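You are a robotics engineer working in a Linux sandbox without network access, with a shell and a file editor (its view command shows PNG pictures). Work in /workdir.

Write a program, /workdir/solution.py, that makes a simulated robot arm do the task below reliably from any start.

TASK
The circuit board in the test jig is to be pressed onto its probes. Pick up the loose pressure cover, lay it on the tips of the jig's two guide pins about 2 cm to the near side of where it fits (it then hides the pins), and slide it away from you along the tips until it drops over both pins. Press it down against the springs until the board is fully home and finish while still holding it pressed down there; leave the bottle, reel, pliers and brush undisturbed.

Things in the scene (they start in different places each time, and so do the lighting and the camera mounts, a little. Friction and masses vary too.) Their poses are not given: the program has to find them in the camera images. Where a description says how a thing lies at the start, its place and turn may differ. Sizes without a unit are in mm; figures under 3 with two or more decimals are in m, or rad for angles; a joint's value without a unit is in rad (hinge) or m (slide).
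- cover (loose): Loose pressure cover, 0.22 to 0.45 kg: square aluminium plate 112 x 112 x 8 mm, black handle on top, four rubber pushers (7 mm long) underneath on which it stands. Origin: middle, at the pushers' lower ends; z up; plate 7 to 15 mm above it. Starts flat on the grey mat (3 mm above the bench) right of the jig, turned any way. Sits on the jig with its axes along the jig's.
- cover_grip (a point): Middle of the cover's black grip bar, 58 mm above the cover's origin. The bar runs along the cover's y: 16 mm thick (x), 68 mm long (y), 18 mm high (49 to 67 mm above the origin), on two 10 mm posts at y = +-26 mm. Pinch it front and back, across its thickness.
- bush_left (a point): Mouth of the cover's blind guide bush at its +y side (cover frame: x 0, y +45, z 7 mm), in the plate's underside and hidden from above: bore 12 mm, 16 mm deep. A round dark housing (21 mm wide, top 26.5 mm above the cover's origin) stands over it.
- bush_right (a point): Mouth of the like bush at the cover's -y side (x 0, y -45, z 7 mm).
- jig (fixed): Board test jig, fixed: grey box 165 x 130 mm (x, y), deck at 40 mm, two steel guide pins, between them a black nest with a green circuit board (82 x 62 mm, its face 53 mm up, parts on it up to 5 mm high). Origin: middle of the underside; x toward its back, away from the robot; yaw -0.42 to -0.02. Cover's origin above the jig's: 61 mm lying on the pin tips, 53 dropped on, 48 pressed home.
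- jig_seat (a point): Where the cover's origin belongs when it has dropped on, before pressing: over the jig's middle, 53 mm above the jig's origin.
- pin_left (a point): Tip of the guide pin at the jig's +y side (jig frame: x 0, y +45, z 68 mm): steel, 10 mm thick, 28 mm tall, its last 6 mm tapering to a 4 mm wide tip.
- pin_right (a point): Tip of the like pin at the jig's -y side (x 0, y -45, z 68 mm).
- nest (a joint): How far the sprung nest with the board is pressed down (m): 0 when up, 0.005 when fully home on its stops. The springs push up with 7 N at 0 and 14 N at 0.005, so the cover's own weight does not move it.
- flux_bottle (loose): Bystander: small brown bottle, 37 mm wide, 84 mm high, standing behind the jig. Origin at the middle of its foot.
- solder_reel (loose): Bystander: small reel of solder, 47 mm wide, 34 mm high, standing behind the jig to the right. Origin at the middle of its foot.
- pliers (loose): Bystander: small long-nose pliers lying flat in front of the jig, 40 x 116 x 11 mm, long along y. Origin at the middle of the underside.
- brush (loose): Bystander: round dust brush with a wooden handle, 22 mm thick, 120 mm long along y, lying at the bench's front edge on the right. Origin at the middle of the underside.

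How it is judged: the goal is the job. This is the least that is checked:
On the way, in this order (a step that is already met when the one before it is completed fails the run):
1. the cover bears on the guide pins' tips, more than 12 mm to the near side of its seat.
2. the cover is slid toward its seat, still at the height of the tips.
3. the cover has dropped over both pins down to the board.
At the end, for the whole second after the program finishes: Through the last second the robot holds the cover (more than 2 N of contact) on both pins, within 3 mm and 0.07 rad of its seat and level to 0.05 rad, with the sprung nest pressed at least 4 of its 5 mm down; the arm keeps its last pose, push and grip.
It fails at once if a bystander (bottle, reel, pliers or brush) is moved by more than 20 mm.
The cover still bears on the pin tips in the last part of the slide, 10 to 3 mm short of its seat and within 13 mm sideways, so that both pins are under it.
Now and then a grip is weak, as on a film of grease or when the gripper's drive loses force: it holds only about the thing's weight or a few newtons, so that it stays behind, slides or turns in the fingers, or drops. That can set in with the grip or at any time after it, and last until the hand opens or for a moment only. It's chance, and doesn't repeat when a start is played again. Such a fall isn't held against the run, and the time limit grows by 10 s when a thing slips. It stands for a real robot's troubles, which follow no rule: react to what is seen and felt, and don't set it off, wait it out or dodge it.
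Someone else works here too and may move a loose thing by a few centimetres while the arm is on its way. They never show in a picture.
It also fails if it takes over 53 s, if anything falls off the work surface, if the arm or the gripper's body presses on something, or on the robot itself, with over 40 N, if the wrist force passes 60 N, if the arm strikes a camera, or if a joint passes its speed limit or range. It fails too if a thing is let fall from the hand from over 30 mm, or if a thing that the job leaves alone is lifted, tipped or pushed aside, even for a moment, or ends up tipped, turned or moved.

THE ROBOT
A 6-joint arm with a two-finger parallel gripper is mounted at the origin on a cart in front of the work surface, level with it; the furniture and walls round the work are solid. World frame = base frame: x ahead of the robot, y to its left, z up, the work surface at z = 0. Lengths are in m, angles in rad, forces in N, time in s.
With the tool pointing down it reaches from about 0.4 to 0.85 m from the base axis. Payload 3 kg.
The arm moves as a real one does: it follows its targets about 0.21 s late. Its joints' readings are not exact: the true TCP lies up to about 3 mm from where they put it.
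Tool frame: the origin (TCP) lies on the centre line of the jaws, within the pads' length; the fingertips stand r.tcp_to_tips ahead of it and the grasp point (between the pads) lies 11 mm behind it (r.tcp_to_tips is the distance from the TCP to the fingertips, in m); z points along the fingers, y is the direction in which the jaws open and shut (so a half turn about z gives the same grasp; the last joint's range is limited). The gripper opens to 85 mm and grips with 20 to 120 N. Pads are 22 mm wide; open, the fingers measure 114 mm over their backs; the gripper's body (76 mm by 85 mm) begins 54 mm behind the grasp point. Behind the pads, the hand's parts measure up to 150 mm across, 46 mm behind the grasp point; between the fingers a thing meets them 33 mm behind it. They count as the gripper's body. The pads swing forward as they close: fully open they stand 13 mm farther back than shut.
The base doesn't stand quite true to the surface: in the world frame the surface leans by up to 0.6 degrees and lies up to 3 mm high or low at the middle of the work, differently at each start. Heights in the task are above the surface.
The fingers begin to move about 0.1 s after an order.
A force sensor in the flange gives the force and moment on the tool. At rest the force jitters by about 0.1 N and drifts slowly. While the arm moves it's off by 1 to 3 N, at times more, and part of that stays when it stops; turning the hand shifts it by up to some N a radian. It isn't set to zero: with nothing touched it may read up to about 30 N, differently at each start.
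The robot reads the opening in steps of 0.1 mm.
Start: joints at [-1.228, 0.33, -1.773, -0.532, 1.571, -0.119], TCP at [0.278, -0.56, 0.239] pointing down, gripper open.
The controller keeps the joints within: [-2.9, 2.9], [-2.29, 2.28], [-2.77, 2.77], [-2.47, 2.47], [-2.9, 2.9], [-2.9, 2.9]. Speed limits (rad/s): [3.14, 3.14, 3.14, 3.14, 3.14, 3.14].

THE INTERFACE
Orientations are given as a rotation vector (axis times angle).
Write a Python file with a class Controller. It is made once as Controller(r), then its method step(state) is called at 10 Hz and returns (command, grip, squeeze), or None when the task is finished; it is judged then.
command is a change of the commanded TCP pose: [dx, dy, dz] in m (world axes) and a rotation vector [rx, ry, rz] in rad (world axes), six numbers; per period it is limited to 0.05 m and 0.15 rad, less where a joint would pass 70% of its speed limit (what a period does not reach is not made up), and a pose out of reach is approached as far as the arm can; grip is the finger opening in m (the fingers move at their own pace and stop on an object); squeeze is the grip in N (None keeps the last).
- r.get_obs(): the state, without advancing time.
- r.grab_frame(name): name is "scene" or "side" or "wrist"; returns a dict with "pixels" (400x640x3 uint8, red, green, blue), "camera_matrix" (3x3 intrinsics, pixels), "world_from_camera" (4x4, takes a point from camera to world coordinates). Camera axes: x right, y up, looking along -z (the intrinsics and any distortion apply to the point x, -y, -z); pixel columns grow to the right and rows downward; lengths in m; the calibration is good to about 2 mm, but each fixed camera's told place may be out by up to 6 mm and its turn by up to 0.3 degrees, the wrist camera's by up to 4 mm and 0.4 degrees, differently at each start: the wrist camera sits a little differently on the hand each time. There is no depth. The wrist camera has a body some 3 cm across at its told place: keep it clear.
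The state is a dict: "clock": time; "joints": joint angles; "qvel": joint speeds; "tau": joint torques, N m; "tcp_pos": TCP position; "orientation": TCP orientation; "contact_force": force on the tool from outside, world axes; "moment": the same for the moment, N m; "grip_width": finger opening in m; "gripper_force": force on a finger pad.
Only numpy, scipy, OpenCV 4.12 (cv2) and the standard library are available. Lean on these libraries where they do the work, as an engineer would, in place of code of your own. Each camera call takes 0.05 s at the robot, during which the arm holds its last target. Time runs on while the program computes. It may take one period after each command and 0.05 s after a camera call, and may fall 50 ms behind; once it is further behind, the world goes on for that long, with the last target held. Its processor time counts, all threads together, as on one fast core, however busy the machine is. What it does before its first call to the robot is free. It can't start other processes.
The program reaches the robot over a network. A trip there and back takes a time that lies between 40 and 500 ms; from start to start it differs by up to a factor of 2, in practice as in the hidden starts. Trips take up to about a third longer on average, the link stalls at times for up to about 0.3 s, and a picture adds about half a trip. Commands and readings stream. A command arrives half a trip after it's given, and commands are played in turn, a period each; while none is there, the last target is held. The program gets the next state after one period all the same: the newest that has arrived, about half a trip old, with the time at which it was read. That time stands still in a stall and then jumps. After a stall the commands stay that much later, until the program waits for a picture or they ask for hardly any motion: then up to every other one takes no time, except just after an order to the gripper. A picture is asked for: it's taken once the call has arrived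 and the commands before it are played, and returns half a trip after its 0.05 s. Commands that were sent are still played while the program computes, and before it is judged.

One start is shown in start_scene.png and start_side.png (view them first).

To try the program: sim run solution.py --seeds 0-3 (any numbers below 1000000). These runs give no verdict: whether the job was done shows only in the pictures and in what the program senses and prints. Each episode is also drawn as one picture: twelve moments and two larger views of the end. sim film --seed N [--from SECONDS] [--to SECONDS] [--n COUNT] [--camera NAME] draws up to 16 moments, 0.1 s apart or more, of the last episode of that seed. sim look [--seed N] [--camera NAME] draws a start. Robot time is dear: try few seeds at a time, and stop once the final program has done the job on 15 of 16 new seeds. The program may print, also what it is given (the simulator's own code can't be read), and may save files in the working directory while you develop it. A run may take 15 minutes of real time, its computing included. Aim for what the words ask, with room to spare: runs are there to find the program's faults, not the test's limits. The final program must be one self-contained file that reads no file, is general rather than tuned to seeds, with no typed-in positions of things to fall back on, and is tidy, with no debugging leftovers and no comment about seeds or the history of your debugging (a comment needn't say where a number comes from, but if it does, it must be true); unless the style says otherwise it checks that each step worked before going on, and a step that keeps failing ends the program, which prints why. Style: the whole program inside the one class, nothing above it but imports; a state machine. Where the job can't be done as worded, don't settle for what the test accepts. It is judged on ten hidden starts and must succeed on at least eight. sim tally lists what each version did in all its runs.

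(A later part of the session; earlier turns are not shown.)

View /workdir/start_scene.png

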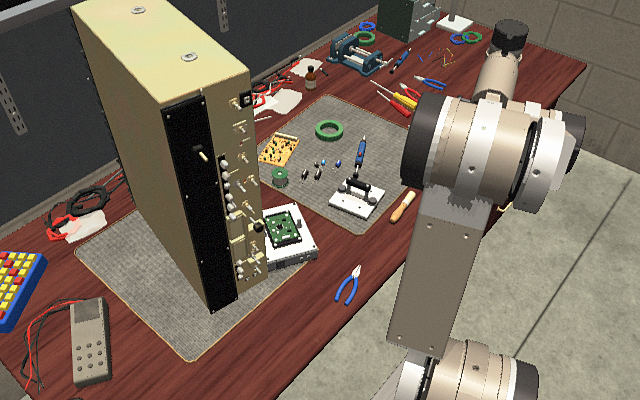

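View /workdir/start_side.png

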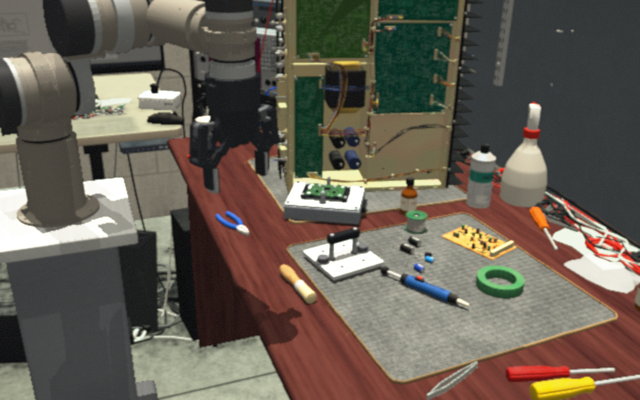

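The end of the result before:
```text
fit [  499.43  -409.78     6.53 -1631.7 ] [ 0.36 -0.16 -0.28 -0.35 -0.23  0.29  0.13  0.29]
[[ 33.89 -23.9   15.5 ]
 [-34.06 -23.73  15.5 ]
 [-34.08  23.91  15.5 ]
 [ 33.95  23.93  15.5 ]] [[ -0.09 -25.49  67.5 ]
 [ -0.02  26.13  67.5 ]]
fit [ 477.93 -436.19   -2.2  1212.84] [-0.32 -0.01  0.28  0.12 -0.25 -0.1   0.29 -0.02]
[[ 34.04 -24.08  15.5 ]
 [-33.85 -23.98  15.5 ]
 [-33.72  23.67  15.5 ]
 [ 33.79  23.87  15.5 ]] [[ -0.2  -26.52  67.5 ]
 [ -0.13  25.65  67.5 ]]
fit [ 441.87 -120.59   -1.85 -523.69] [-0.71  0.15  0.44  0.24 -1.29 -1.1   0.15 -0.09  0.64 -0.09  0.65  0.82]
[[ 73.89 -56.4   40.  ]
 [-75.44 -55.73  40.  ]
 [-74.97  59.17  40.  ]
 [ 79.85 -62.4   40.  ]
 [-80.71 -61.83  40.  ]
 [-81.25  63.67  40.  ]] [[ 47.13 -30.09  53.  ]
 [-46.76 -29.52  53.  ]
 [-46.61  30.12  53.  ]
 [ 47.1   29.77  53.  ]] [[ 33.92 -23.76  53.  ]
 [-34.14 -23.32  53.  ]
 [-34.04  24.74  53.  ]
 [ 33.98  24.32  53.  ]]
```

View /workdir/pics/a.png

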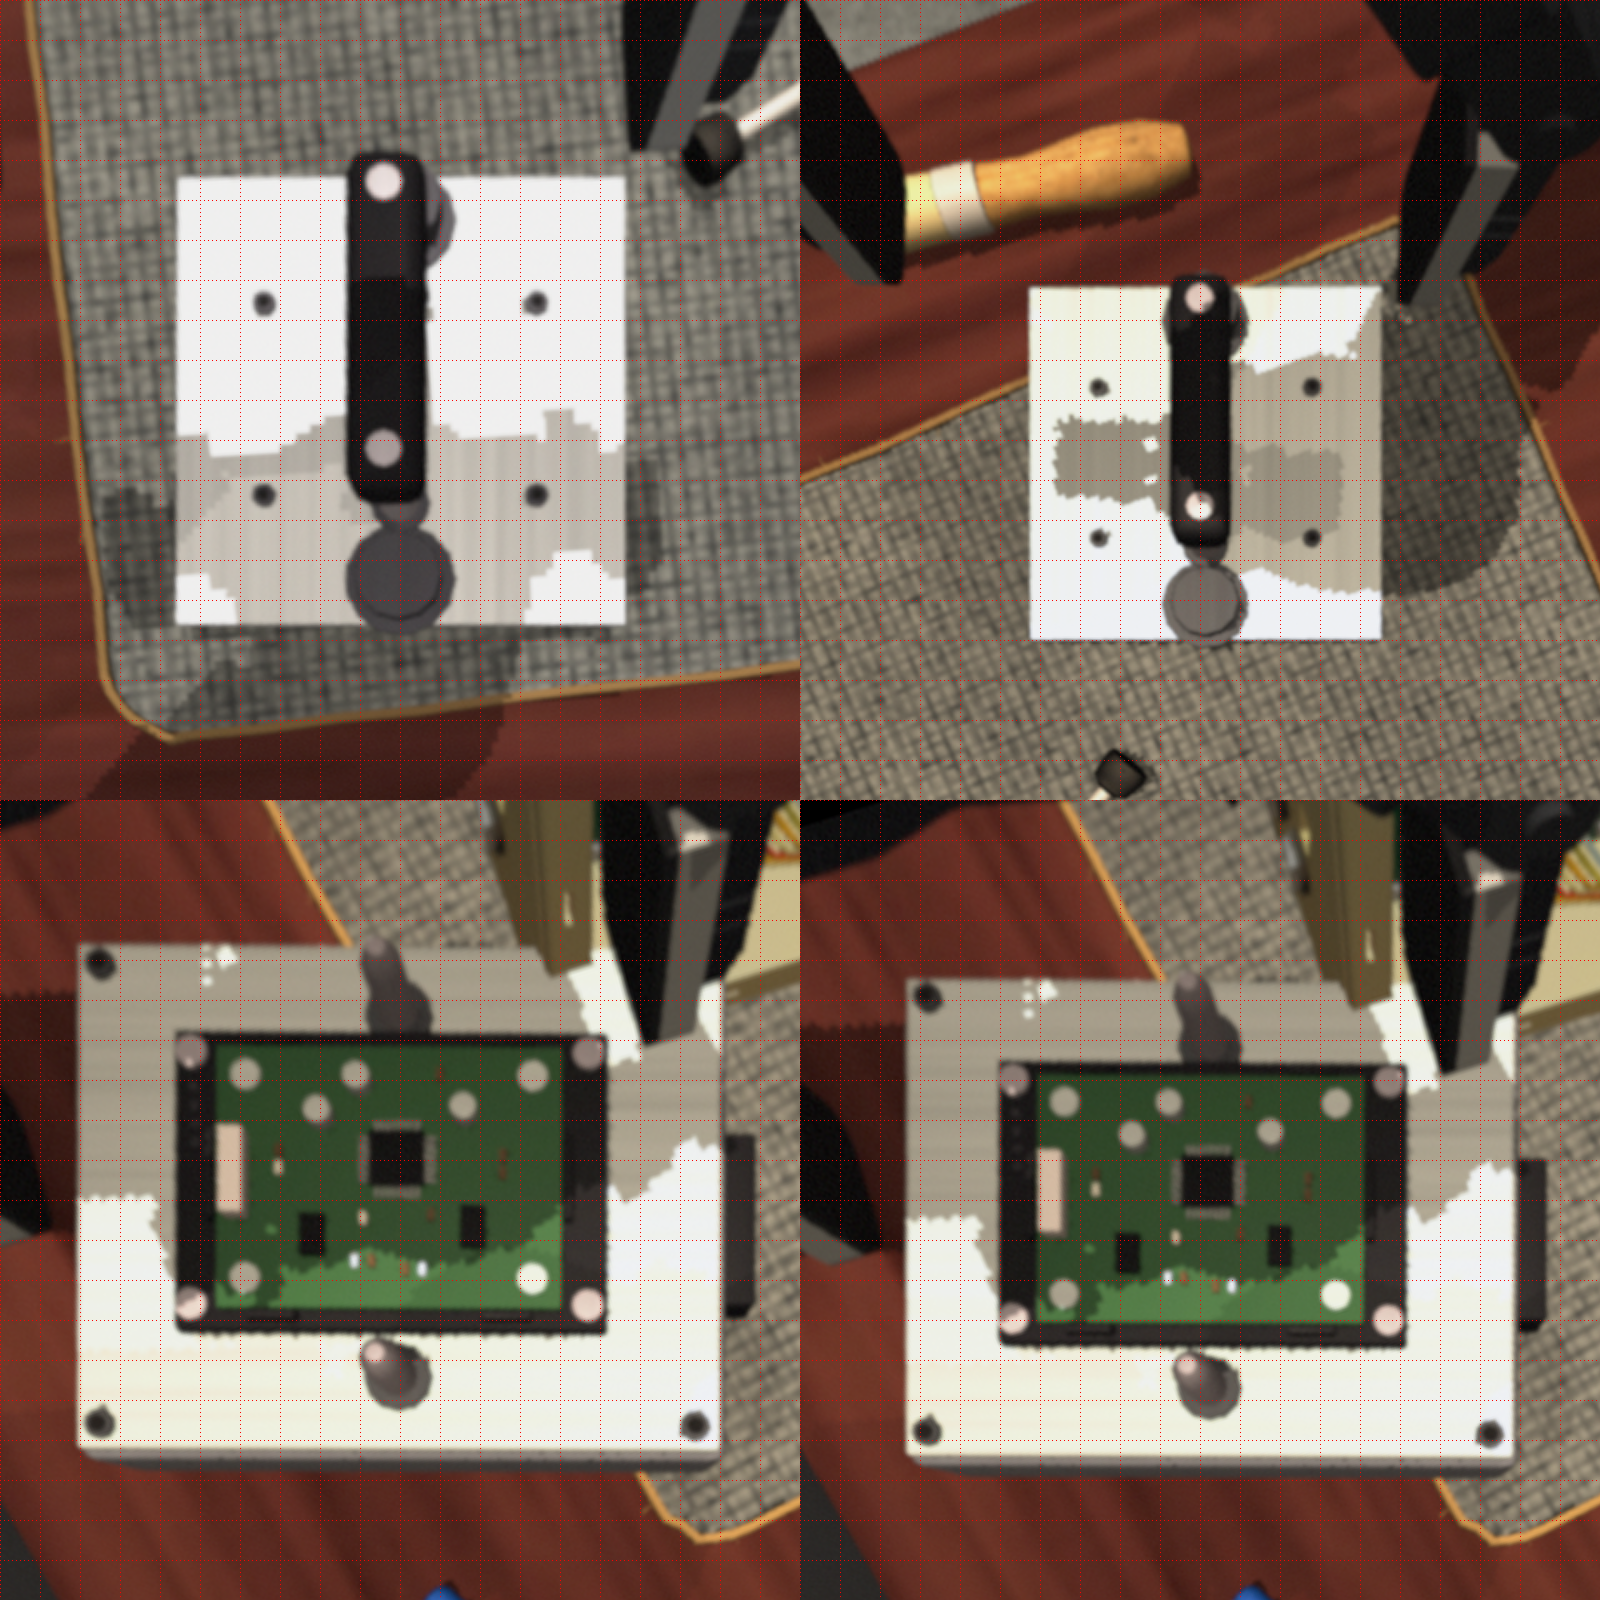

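```bash
cd /workdir; cat > solution.py <<'E'
import itertools

import cv2
import numpy as np
from scipy.optimize import least_squares
from scipy.spatial.transform import Rotation


class Controller:
    """Lays the pressure cover on the jig's pins, slides it on and presses it home."""

    PERIOD = 0.1
    OPEN = 0.085
    SQUEEZE = 80.0
    MAT = 0.003
    GRIP_HEIGHT = 0.046     # TCP above the cover's origin: the pads' middle is on the bar
    ON_TIPS = 0.061
    DROPPED = 0.053
    HOME = 0.048
    LAY_BACK = 0.020
    CARRY = 0.078
    COVER_SCREWS = np.array([[0.034, 0.024, 0.0155], [-0.034, 0.024, 0.0155],
                             [-0.034, -0.024, 0.0155], [0.034, -0.024, 0.0155]])
    # The tool in the frame of the cover or jig: jaws along x, camera on the right.
    TOOL = np.array([[0.0, -1, 0, 0], [-1, 0, 0, 0], [0, 0, -1, 0], [0, 0, 0, 1]])
    FLIP = np.diag([1.0, -1, -1, 1])    # camera axes as told <-> OpenCV's

    def __init__(self, r):
        self.r = r
        self.cover_model = self.stack(
            [self.outline(0.056, 0.056, 0.015, 12)]
            + [self.disc(p, 0.0028, -1) for p in self.COVER_SCREWS]
            + [self.disc((0, y, 0.0675), 0.0036, 1) for y in (-0.026, 0.026)])
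        corners = list(itertools.product((-1, 1), repeat=2))
        self.jig_model = self.stack(
            [self.outline(0.0805, 0.063, 0.040, 14), self.outline(0.041, 0.031, 0.053, 6)]
            + [self.disc((0.0745 * a, 0.057 * b, 0.041), 0.0034, -1) for a, b in corners]
            + [self.disc((0.034 * a, 0.024 * b, 0.053), 0.0037, 1) for a, b in corners])
        self.grip = self.OPEN
        self.target = None
        self.state = None

    # ---------------------------------------------------------------- geometry

    @staticmethod
    def pose(x=0.0, y=0.0, z=0.0, yaw=0.0):
        T = np.eye(4)
        T[:3, :3] = Rotation.from_euler("z", yaw).as_matrix()
        T[:3, 3] = x, y, z
        return T

    @staticmethod
    def shifted(T, twist):
        """T moved by twist[:3] and turned about its own origin by twist[3:], in world axes."""
        out = T.copy()
        out[:3, :3] = Rotation.from_rotvec(twist[3:]).as_matrix() @ T[:3, :3]
        out[:3, 3] += twist[:3]
        return out

    @staticmethod
    def twist(a, b):
        """The twist that shifts pose a to pose b."""
        return np.r_[b[:3, 3] - a[:3, 3], Rotation.from_matrix(b[:3, :3] @ a[:3, :3].T).as_rotvec()]

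    @staticmethod
    def yaw(T):
        return np.arctan2(T[1, 0], T[0, 0])

    @staticmethod
    def tilt(T):
        return np.arccos(np.clip(T[2, 2], -1, 1))

    # ------------------------------------------------------------------ vision

    @staticmethod
    def outline(half_x, half_y, z, count):
        """Edge samples (point, direction of the bright side) of a bright rectangle."""
        rows = []
        for s, t in itertools.product((-1, 1), np.linspace(-0.9, 0.9, count)):
            rows += [[s * half_x, t * half_y, z, -s, 0, 0], [t * half_x, s * half_y, z, 0, -s, 0]]
        return np.array(rows)

    @staticmethod
    def disc(centre, radius, brightness):
        """Edge samples of a disc that is brighter (1) or darker (-1) than its ground."""
        a = np.linspace(0, 2 * np.pi, 8, endpoint=False)
        outward = np.c_[np.cos(a), np.sin(a), 0 * a]
        return np.c_[centre + radius * outward, -brightness * outward]

    @staticmethod
    def stack(parts):
        return np.vstack(parts)

    def projection(self, frame):
        return frame["camera_matrix"] @ (self.FLIP @ np.linalg.inv(frame["world_from_camera"]))[:3]

    @staticmethod
    def project(P, points):
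        h = points @ P[:, :3].T + P[:, 3]
        return h[:, :2] / h[:, 2:]

    @staticmethod
    def log_grey(frame):
        grey = cv2.cvtColor(frame["pixels"], cv2.COLOR_RGB2GRAY).astype(np.float32)
        return cv2.GaussianBlur(np.log(grey + 60), (0, 0), 0.7)

    def profiles(self, image, P, model, offsets):
        """The model's edges in the picture: pixels, normals, and brightness along the normals."""
        uv = self.project(P, model[:, :3])
        along = self.project(P, model[:, :3] + 1e-4 * np.cross(model[:, 3:], (0, 0, 1))) - uv
        bright = self.project(P, model[:, :3] + 1e-4 * model[:, 3:]) - uv
        normal = along[:, ::-1] * (1, -1)
        normal *= np.sign((normal * bright).sum(1))[:, None] / np.linalg.norm(normal, axis=1)[:, None]
        at = (uv[:, None] + offsets[:, None] * normal[:, None]).astype(np.float32)
        return uv, normal, cv2.remap(image, at, None, cv2.INTER_LINEAR, borderMode=cv2.BORDER_REPLICATE)

    def support(self, image, P, model, width):
        """How much of the model lies on edges of the right sign, from 0 to 1."""
        values = self.profiles(image, P, model, np.array([-width, width]))[2]
        return np.clip((values[:, 1] - values[:, 0]) / 0.15, -1, 1).mean()

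    def fit(self, frame, model, T, reaches, tilt_weight):
        """Pull the model's edges onto the picture's. Returns the pose and the share of edges met."""
        image, P = self.log_grey(frame), self.projection(frame)
        for reach in reaches:
            offsets = np.arange(-reach - 1, reach + 1.1, 0.5)
            uv, normal, values = self.profiles(image, P @ T, model, offsets)
            slope = values[:, 2:] - values[:, :-2]
            best = 1 + (slope * np.exp(-0.5 * (offsets[1:-1] / reach) ** 2))[:, 1:-1].argmax(1)
            before, peak, after = (slope[np.arange(len(best)), best + k] for k in (-1, 0, 1))
            seen = (peak > 0.035) & (peak >= np.maximum(before, after))
            if seen.sum() < 20:
                return T, 0.0
            fraction = 0.25 * (after - before) / np.maximum(2 * peak - before - after, 1e-6)
            found = uv + (offsets[best + 1] + fraction)[:, None] * normal

            def misfit(twist):
                moved = self.shifted(T, twist)
                across = ((self.project(P @ moved, model[seen, :3]) - found[seen]) * normal[seen]).sum(1)
                return np.r_[across, np.tile(tilt_weight * moved[:2, 2], 10)]

            result = least_squares(misfit, np.zeros(6), loss="cauchy", f_scale=reach / 4,
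                                   x_scale=[1e-3] * 3 + [1e-2] * 3, max_nfev=8)
            T = self.shifted(T, result.x)
        return T, (np.abs(result.fun[:seen.sum()]) < 0.8).sum() / len(model)

    def match(self, frame, layers, yaws, centre, span, cell):
        """Slide and turn a template over plan views of the picture. Returns (score, x, y, yaw).

        A layer is (height, colour, rectangles); a rectangle is (half x, half y, weight) and
        stands for its ring outside the rectangle before it.
        """
        count = int(2 * span / cell)
        corner = np.asarray(centre) - span
        gx, gy = np.meshgrid(*[np.arange(-0.13, 0.1301, cell)] * 2)
        views = []
        for height, colour, _ in layers:
            H = self.projection(frame) @ [[cell, 0, corner[0]], [0, cell, corner[1]], [0, 0, height], [0, 0, 1]]
            rgb = cv2.warpPerspective(frame["pixels"], H, (count, count), borderValue=(90, 90, 90),
                                      flags=cv2.INTER_LINEAR | cv2.WARP_INVERSE_MAP)
            views.append(np.clip(colour(*cv2.split(rgb.astype(np.float32))), 0, 1))
        best = (-np.inf,)
        for yaw in yaws:
            u, v = np.abs(np.cos(yaw) * gx + np.sin(yaw) * gy), np.abs(np.cos(yaw) * gy - np.sin(yaw) * gx)
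            score = 0
            for view, (_, _, rectangles) in zip(views, layers):
                kernel, inner = np.zeros(gx.shape, np.float32), np.zeros(gx.shape, bool)
                for half_x, half_y, weight in rectangles:
                    ring = (u < half_x) & (v < half_y) & ~inner
                    kernel[ring] = weight / ring.sum()
                    inner |= ring
                score = score + cv2.filter2D(view, -1, kernel, borderType=cv2.BORDER_CONSTANT)
            _, top, _, at = cv2.minMaxLoc(score)
            best = max(best, (top, *(corner + cell * np.array(at)), yaw))
        return best

    @staticmethod
    def white(red, green, blue):
        low, high = np.minimum(np.minimum(red, green), blue), np.maximum(np.maximum(red, green), blue)
        return (1.5 * low - 0.5 * high - 80) / 90

    @staticmethod
    def green(red, green, blue):
        return (green - np.maximum(red, blue)) / 20

    @staticmethod
    def black(red, green, blue):
        return (90 - np.maximum(np.maximum(red, green), blue)) / 50

    def match_jig(self, frame, centre, span, cell, yaws):
        layers = [(0.040, self.white, [(0.050, 0.036, -0.5), (0.080, 0.063, 1), (0.095, 0.078, -0.7)]),
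                  (0.053, self.green, [(0.041, 0.031, 1), (0.056, 0.046, -1)])]
        score, x, y, yaw = self.match(frame, layers, yaws, centre, span, cell)
        return self.pose(x, y, 0, yaw), score

    def match_cover(self, frame, centre, span, cell):
        layers = [(self.MAT + 0.015, self.white, [(0.056, 0.056, 1), (0.072, 0.072, -1)]),
                  (self.MAT + 0.060, self.black, [(0.008, 0.034, 0.7), (0.024, 0.050, -0.7)])]
        score, x, y, yaw = self.match(frame, layers, np.arange(16) * np.pi / 16, centre, span, cell)
        return self.pose(x, y, self.MAT, yaw), score

    def screw_poses(self, frame):
        """Upright or leaning cover poses that put three of its screws on dark spots."""
        grey = cv2.cvtColor(frame["pixels"], cv2.COLOR_RGB2GRAY)
        image = cv2.GaussianBlur(grey.astype(np.float32), (0, 0), 1.5)
        ring = cv2.circle(np.zeros((25, 25), np.uint8), (12, 12), 11, 1)
        depth = (cv2.erode(image, ring) - image) / (image + 60)
        rows, cols = np.nonzero((depth > 0.3) & (image == cv2.erode(image, np.ones((9, 9), np.uint8))))
        spots = np.c_[cols, rows][np.argsort(-depth[rows, cols])[:8]].astype(float)
        poses = []
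        for triple, screws in itertools.product(itertools.permutations(spots, 3), ([0, 1, 2], [1, 2, 3])):
            _, turns, places = cv2.solveP3P(self.COVER_SCREWS[screws], np.array(triple),
                                            frame["camera_matrix"], None, cv2.SOLVEPNP_AP3P)
            for turn, place in zip(turns, places):
                if np.isfinite(turn).all() and np.isfinite(place).all():
                    T = np.eye(4)
                    T[:3, :3], T[:3, 3] = cv2.Rodrigues(turn)[0], place.ravel()
                    T = frame["world_from_camera"] @ self.FLIP @ T
                    if T[2, 2] > 0.6 and -0.03 < T[2, 3] < 0.11:
                        poses.append(T)
        return poses

    def see_cover(self, frame, expected):
        """The cover's pose from a wrist picture, or None."""
        T, share = self.fit(frame, self.cover_model, expected, (9, 5, 3, 2), 0)
        if share < 0.65:
            image, P = self.log_grey(frame), self.projection(frame)
            guesses = sorted(self.screw_poses(frame),
                             key=lambda G: -self.support(image, P @ G, self.cover_model, 3))[:4]
            fits = [self.fit(frame, self.cover_model, G, (6, 4, 3, 2), 0) for G in guesses]
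            T, share = max(fits + [(T, share)], key=lambda f: f[1])
        self.share = share
        return T if share > 0.45 else None

    def see_jig(self, frame, expected):
        """The jig's pose from a wrist picture, or None."""
        guess, _ = self.match_jig(frame, expected[:2, 3], 0.16, 0.003,
                                  self.yaw(expected) + np.arange(-0.4, 0.41, 0.05))
        T, share = self.fit(frame, self.jig_model, guess, (10, 6, 4, 3, 2), 30)
        self.share = share
        return T if share > 0.45 else None
E
cat > t.py <<'E'
import pickle,cv2,time,numpy as np
from solution import Controller
np.set_printoptions(precision=4,suppress=True)
c=Controller(None)
def show(T): return None if T is None else np.r_[T[:3,3],c.yaw(T),T[:2,2]]
def draw(f,T,m):
    im=cv2.resize(f['pixels'][...,::-1],None,fx=1.5,fy=1.5)
    if T is not None:
        for u in c.project(c.projection(f)@T,m[:,:3]): cv2.circle(im,tuple(np.round((u+.5)*1.5-.5).astype(int).tolist()),1,(0,0,255),-1)
    return im
if __name__=='__main__':
  S={}
  for i in range(9):
    d=pickle.load(open(f'd/p0_{i}.pkl','rb'));t=time.process_time()
    j,s=c.match_jig(d['side'],(.55,-.2),.45,.005,np.arange(-1,.61,.1));k,s2=c.match_cover(d['side'],j[:2,3]+[0,-.3],.3,.005)
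    print(show(j),s,show(k),s2,time.process_time()-t);S[i]=j,k
  ims=[]
  for i,sd in ((0,6),(1,5)):
    for f in pickle.load(open(f'd/p1_{i}.pkl','rb'))[0]:
        t=time.process_time()
        if 'jig' in f['name']: T=c.see_jig(f,S[sd][0]);m=c.jig_model
        else: T=c.see_cover(f,S[sd][1]);m=c.cover_model
        print(f['name'],show(T),c.share,time.process_time()-t);ims.append(draw(f,T,m))
  cv2.imwrite('pics/a.png',np.vstack([np.hstack(ims[i:i+2]) for i in (0,2,4)]))
E
OMP_NUM_THREADS=1 python3 t.py
```

View /workdir/pics/a.png

```text
[ 0.495 -0.245  0.    -0.7    0.    -0.   ] 1.0818657875061035 [ 0.475 -0.42   0.003  0.     0.     0.   ] 1.060813307762146 0.17065168800000008
[ 0.565 -0.18   0.    -0.3    0.    -0.   ] 1.1602389812469482 [ 0.485  -0.505   0.003   2.9452  0.      0.    ] 1.0721948146820068 0.138591601
[ 0.495 -0.13   0.    -0.6    0.    -0.   ] 1.0251108407974243 [ 0.515  -0.395   0.003   2.1598  0.      0.    ] 0.9665170311927795 0.14571649500000006
[ 0.47 -0.2   0.   -0.4   0.   -0.  ] 1.1795735359191895 [ 0.51   -0.41    0.003   1.9635  0.      0.    ] 1.0394015312194824 0.16246373299999983
[ 0.56 -0.2   0.   -0.5   0.   -0.  ] 1.045814037322998 [ 0.47   -0.43    0.003   2.1598  0.      0.    ] 0.8905074596405029 0.13978569200000002
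[ 0.445 -0.105  0.    -0.5    0.    -0.   ] 1.0625678300857544 [ 0.47   -0.44    0.003   1.1781  0.      0.    ] 0.889318585395813 0.11441133000000003
[ 0.585 -0.125  0.    -0.5    0.    -0.   ] 0.9434850215911865 [ 0.505  -0.41    0.003   1.5708  0.      0.    ] 0.9247370958328247 0.11271422900000005
[ 0.43 -0.12  0.   -0.5   0.   -0.  ] 0.9756067991256714 [ 0.45   -0.44    0.003   1.7671  0.      0.    ] 0.8486665487289429 0.11142676800000006
[ 0.44 -0.16  0.   -0.4   0.   -0.  ] 1.1637152433395386 [ 0.46   -0.405   0.003   1.5708  0.      0.    ] 0.8291496634483337 0.11067855000000004
jig [ 0.5766 -0.1296  0.0036 -0.4872  0.0065 -0.0008] 0.6736111111111112 0.10066168699999989
jig2 [ 0.5764 -0.1292  0.0033 -0.4871  0.0066 -0.0023] 0.6180555555555556 0.10072163499999998
cov [ 0.4979 -0.4111  0.0081  1.508   0.0058 -0.0066] 0.6458333333333334 0.3414418750000001
cov2 [ 0.4991 -0.4099  0.0071  1.5095  0.0085  0.0024] 0.7708333333333334 0.038219309000000035
jig [ 0.4418 -0.12   -0.002  -0.5266  0.0044 -0.0055] 0.7569444444444444 0.09110132299999973
jig2 [ 0.4419 -0.1194 -0.0027 -0.528   0.0036 -0.0066] 0.7291666666666666 0.09257933200000013
cov [ 0.4736 -0.4367 -0.0005  1.2128  0.0068 -0.0109] 0.6458333333333334 0.36148970999999985
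cov2 [ 0.478  -0.436  -0.0018  1.2135  0.0066 -0.0074] 0.7916666666666666 0.19642513599999978
```

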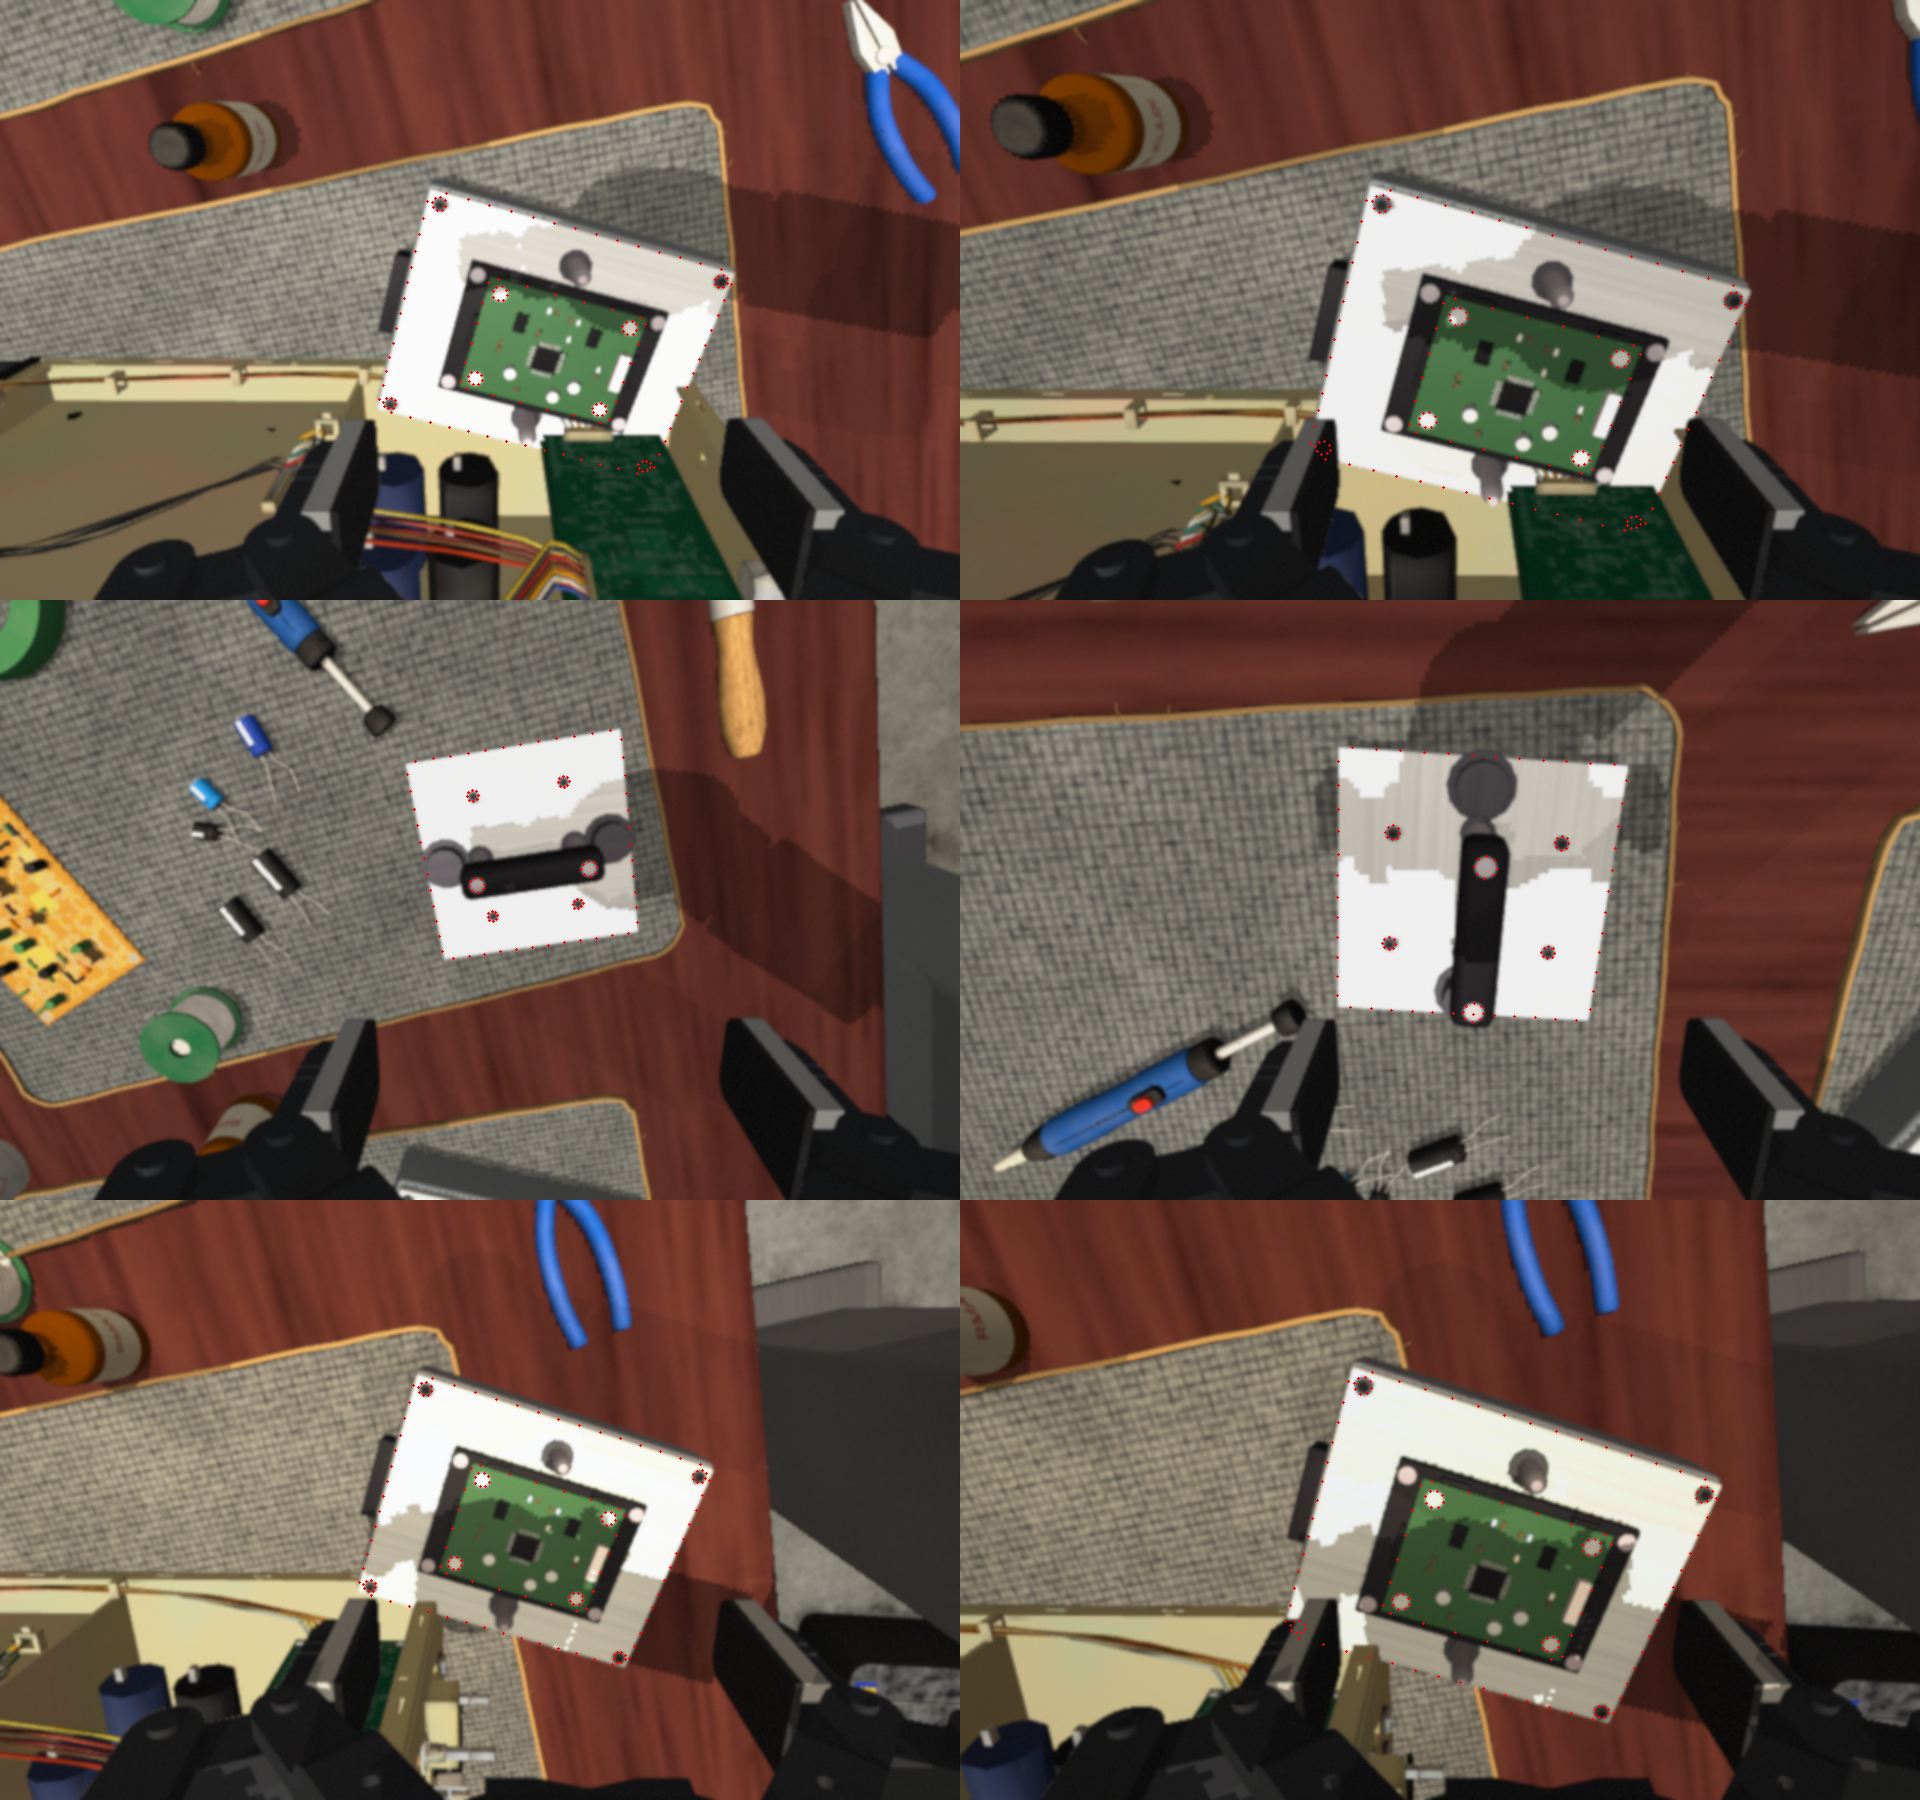

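```bash
cd /workdir; python3 - <<'E'
s=open('solution.py').read()
s=s.replace('''    def log_grey(frame):
        grey = cv2.cvtColor(frame["pixels"], cv2.COLOR_RGB2GRAY).astype(np.float32)
        return cv2.GaussianBlur(np.log(grey + 60), (0, 0), 0.7)''','''    def grey(frame, blur=0.7):
        return cv2.GaussianBlur(cv2.cvtColor(frame["pixels"], cv2.COLOR_RGB2GRAY).astype(np.float32), (0, 0), blur)''').replace('self.log_grey','self.grey').replace('/ 0.15, -1, 1)','/ 30, -1, 1)').replace('peak > 0.035','peak > 5')
s=s.replace('''        grey = cv2.cvtColor(frame["pixels"], cv2.COLOR_RGB2GRAY)
        image = cv2.GaussianBlur(grey.astype(np.float32), (0, 0), 1.5)
''','''        image = self.grey(frame, 1.5)
''')
open('solution.py','w').write(s)
E
OMP_NUM_THREADS=1 python3 t.py | tail -8
cp solution.py vis.py
(cat vis.py; cat <<'E'
import pickle,os
Base=Controller
class Controller(Base):
    def step(s,st):
        s.state=st
        if s.target is None:
            s.target=s.tcp(); s.g=s.run(); s.log=[]; s.fr=[]; s.tag=''
        try: c=next(s.g)
        except StopIteration:
            pickle.dump((s.fr,s.log),open('d/p2_%d.pkl'%len([a for a in os.listdir('d') if a.startswith('p2')]),'wb')); return None
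        s.log.append((st,s.target.copy(),s.tag))
        return c,s.grip,s.SQUEEZE
    def tcp(s):
        T=np.eye(4);T[:3,:3]=Rotation.from_rotvec(s.state['orientation']).as_matrix();T[:3,3]=s.state['tcp_pos'];return T
    def to(s,T):
        d=s.twist(s.target,T);s.target=T;return d
    def move(s,T,v=.35,w=1.2):
        A=s.target;d=s.twist(A,T)
        n=int(max(np.linalg.norm(d[:3])/v,np.linalg.norm(d[3:])/w)*15.7)+3
        for i in range(1,n+1): yield s.to(s.shifted(A,d*(.5-.5*np.cos(np.pi*i/n))))
    def wait(s,n):
        for i in range(n): yield np.zeros(6)
    def shot(s,n):
        yield from s.wait(4)
        f=s.r.grab_frame('wrist');f['name']=n;s.fr.append(f);s.state=f['st']=s.r.get_obs();return f
    def show(s,n,T): print(n,s.state['clock'],np.r_[T[:3,3],s.yaw(T),T[:2,2]],s.share)
    def run(s):
        np.set_printoptions(precision=4,suppress=True)
        f=s.r.grab_frame('side');j,_=s.match_jig(f,(.55,-.2),.45,.005,np.arange(-1,.61,.1));k,_=s.match_cover(f,j[:2,3]+[0,-.3],.3,.005)
        w=s.r.grab_frame('wrist');mount=np.linalg.inv(s.tcp())@w['world_from_camera']
        yield from s.move(j@s.pose(0,-.04,.15)@s.TOOL)
        f=yield from s.shot('jig');j=s.see_jig(f,j);s.show('jig',j)
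        yaw=(s.yaw(k)+.3+np.pi/2)%np.pi-np.pi/2-.3
        k=s.pose(*k[:3,3],yaw)
        yield from s.move(k@s.pose(0,0,.14)@s.TOOL)
        f=yield from s.shot('cov');k=s.see_cover(f,k);s.show('cov',k)
        k=s.pose(*k[:3,3],(s.yaw(k)-yaw+np.pi/2)%np.pi-np.pi/2+yaw)
        yield from s.move(k@s.pose(0,0,.085)@s.TOOL)
        f=yield from s.shot('cov');k=s.see_cover(f,k);s.show('cov',k)
        k=s.pose(*k[:3,3],s.yaw(k))
        yield from s.move(k@s.pose(0,0,s.GRIP_HEIGHT)@s.TOOL,.1)
        yield from s.wait(3);s.grip=0;s.tag='close'
        yield from s.wait(12)
        H=np.linalg.inv(s.pose(0,0,s.GRIP_HEIGHT)@s.TOOL)
        s.tag='lift'
        for goal in (k@s.pose(0,0,.08),j@s.pose(-.02,0,.08),j@s.pose(-.02,0,.066)):
            yield from s.move(goal@np.linalg.inv(H))
            f=yield from s.shot('held');tool=f['world_from_camera']@np.linalg.inv(mount)
            k=s.see_cover(f,tool@H);H=np.linalg.inv(tool)@k;s.show('held',s.TOOL@H);s.show('rel',np.linalg.inv(j)@k)
        Hi=np.linalg.inv(H)
        yield from s.wait(5);f0=s.state['contact_force'];z=.066;s.tag='down'
        while z>.052 and s.state['contact_force'][2]-f0[2]<8:
            z-=.0003;yield s.to(j@s.pose(-.02,0,z)@Hi)
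        s.tag='rest';yield from s.wait(8)
        f=yield from s.shot('held');s.show('rel',np.linalg.inv(j)@s.see_cover(f,s.target@H))
        s.tag='slide'
        for x in np.linspace(-.02,0,30): yield s.to(j@s.pose(x,0,z)@Hi)
        s.tag='rest';yield from s.wait(8);s.tag='press'
        while z>.040 and s.state['contact_force'][2]-f0[2]<22:
            z-=.0004;yield s.to(j@s.pose(0,0,z)@Hi)
        s.tag='rest';yield from s.wait(8)
        f=yield from s.shot('held');s.show('rel',np.linalg.inv(j)@s.see_cover(f,s.target@H))
        s.fr[0]['j']=j;s.fr[0]['H']=H
E
) > p2.py; sim run p2.py --seeds 6
cat > l.py <<'E'
import pickle,sys,cv2,numpy as np
from scipy.spatial.transform import Rotation as R
np.set_printoptions(precision=2,suppress=True,linewidth=200)
fr,log=pickle.load(open(sys.argv[1],'rb'));j=fr[0]['j'];H=fr[0]['H'];ji=np.linalg.inv(j)
f0=None
for st,T,tag in log:
    if tag in('','close','lift'):
        if tag: print(tag,round(st['clock'],2),st['grip_width'],round(st['gripper_force'],1),st['contact_force'])
        continue
    if f0 is None: f0=st['contact_force'];m0=st['moment']
    A=np.eye(4);A[:3,:3]=R.from_rotvec(st['orientation']).as_matrix();A[:3,3]=st['tcp_pos']
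    print(tag,round(st['clock'],2),(ji@T@H)[:3,3]*1e3,(ji@A@H)[:3,3]*1e3,ji[:3,:3]@(st['contact_force']-f0),ji[:3,:3]@(st['moment']-m0))
ims=[f['pixels'][...,::-1] for f in fr]
cv2.imwrite('pics/a.png',np.vstack([np.hstack(ims[i:i+2]) for i in (0,2,4,6)]))
E
python3 l.py d/p2_0.pkl
```

View /workdir/pics/a.png

```text
jig [ 0.5767 -0.1294  0.0032 -0.487   0.005  -0.0017] 0.6527777777777778 0.10132671599999998
jig2 [ 0.5765 -0.1293  0.0033 -0.4875  0.007  -0.0008] 0.625 0.0942995419999999
cov [ 0.4979 -0.4109  0.0073  1.5088  0.0079 -0.0047] 0.8229166666666666 0.03984503700000008
cov2 [ 0.4993 -0.4099  0.0067  1.5098  0.0074  0.0021] 0.875 0.035360256000000145
jig [ 0.4419 -0.1197 -0.0025 -0.5276  0.0037 -0.0064] 0.8263888888888888 0.09351767999999971
jig2 [ 0.4419 -0.1194 -0.0028 -0.5283  0.0042 -0.0053] 0.7569444444444444 0.09685514500000014
cov [ 0.4737 -0.4364 -0.0016  1.2133  0.0045 -0.0085] 0.7083333333333334 0.038229740000000234
cov2 [ 0.4778 -0.436  -0.0024 -1.9274  0.0071 -0.0063] 0.8541666666666666 0.21782323000000003
seed 6: stopped at 17.56 s: the program stopped with an error, or used up its computing time (17.56 s, 0.16 s of it while the program computed)
  peaks (forces smoothed over 0.04 s; joint_speed as a share of its limit): {'wrist_N': 10.25, 'joint_speed': 0.36}
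  printed:
    Traceback (most recent call last):
      File "/workdir/p2.py", line 247, in step
        try: c=next(s.g)
               ~~~~^^^^^
      File "/workdir/p2.py", line 288, in run
        k=s.see_cover(f,tool@H);H=np.linalg.inv(tool)@k;s.show('held',s.TOOL@H);s.show('rel',np.linalg.inv(j)@k)
                                  ~~~~~~~~~~~~~~~~~~~^~
    ValueError: matmul: Input operand 1 does not have enough dimensions (has 0, gufunc core with signature (n?,k),(k,m?)->(n?,m?) requires 1)
    jig 3.2833 [ 0.577  -0.129   0.0032 -0.4881  0.0028  0.0009] 0.6527777777777778
    cov 5.5083 [ 0.4993 -0.41    0.007  -1.6323  0.0061  0.0017] 0.7916666666666666
    cov 6.5333 [ 0.4993 -0.4097  0.0066 -1.6323  0.0075  0.0015] 0.8333333333333334
    held 10.0583 [-0.0015  0.0001 -0.047   0.0012 -0.0023  0.0053] 0.6666666666666666
    rel 10.0583 [ 0.0614 -0.283   0.08   -1.1431  0.0056  0.0019] 0.6666666666666666
    held 12.4 [-0.0015  0.0002 -0.0472 -3.1384 -0.0033  0.0077] 0.6145833333333334
    rel 12.4 [-0.0194 -0.0009  0.0805  3.1396 -0.0007  0.0031] 0.6145833333333334
seed 6 drawn, picture: /workdir/pics/film_12_6.png
1 run
Traceback (most recent call last):
  File "/workdir/l.py", line 4, in <module>
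    fr,log=pickle.load(open(sys.argv[1],'rb'));j=fr[0]['j'];H=fr[0]['H'];ji=np.linalg.inv(j)
                       ~~~~^^^^^^^^^^^^^^^^^^
FileNotFoundError: [Errno 2] No such file or directory: 'd/p2_0.pkl'
```

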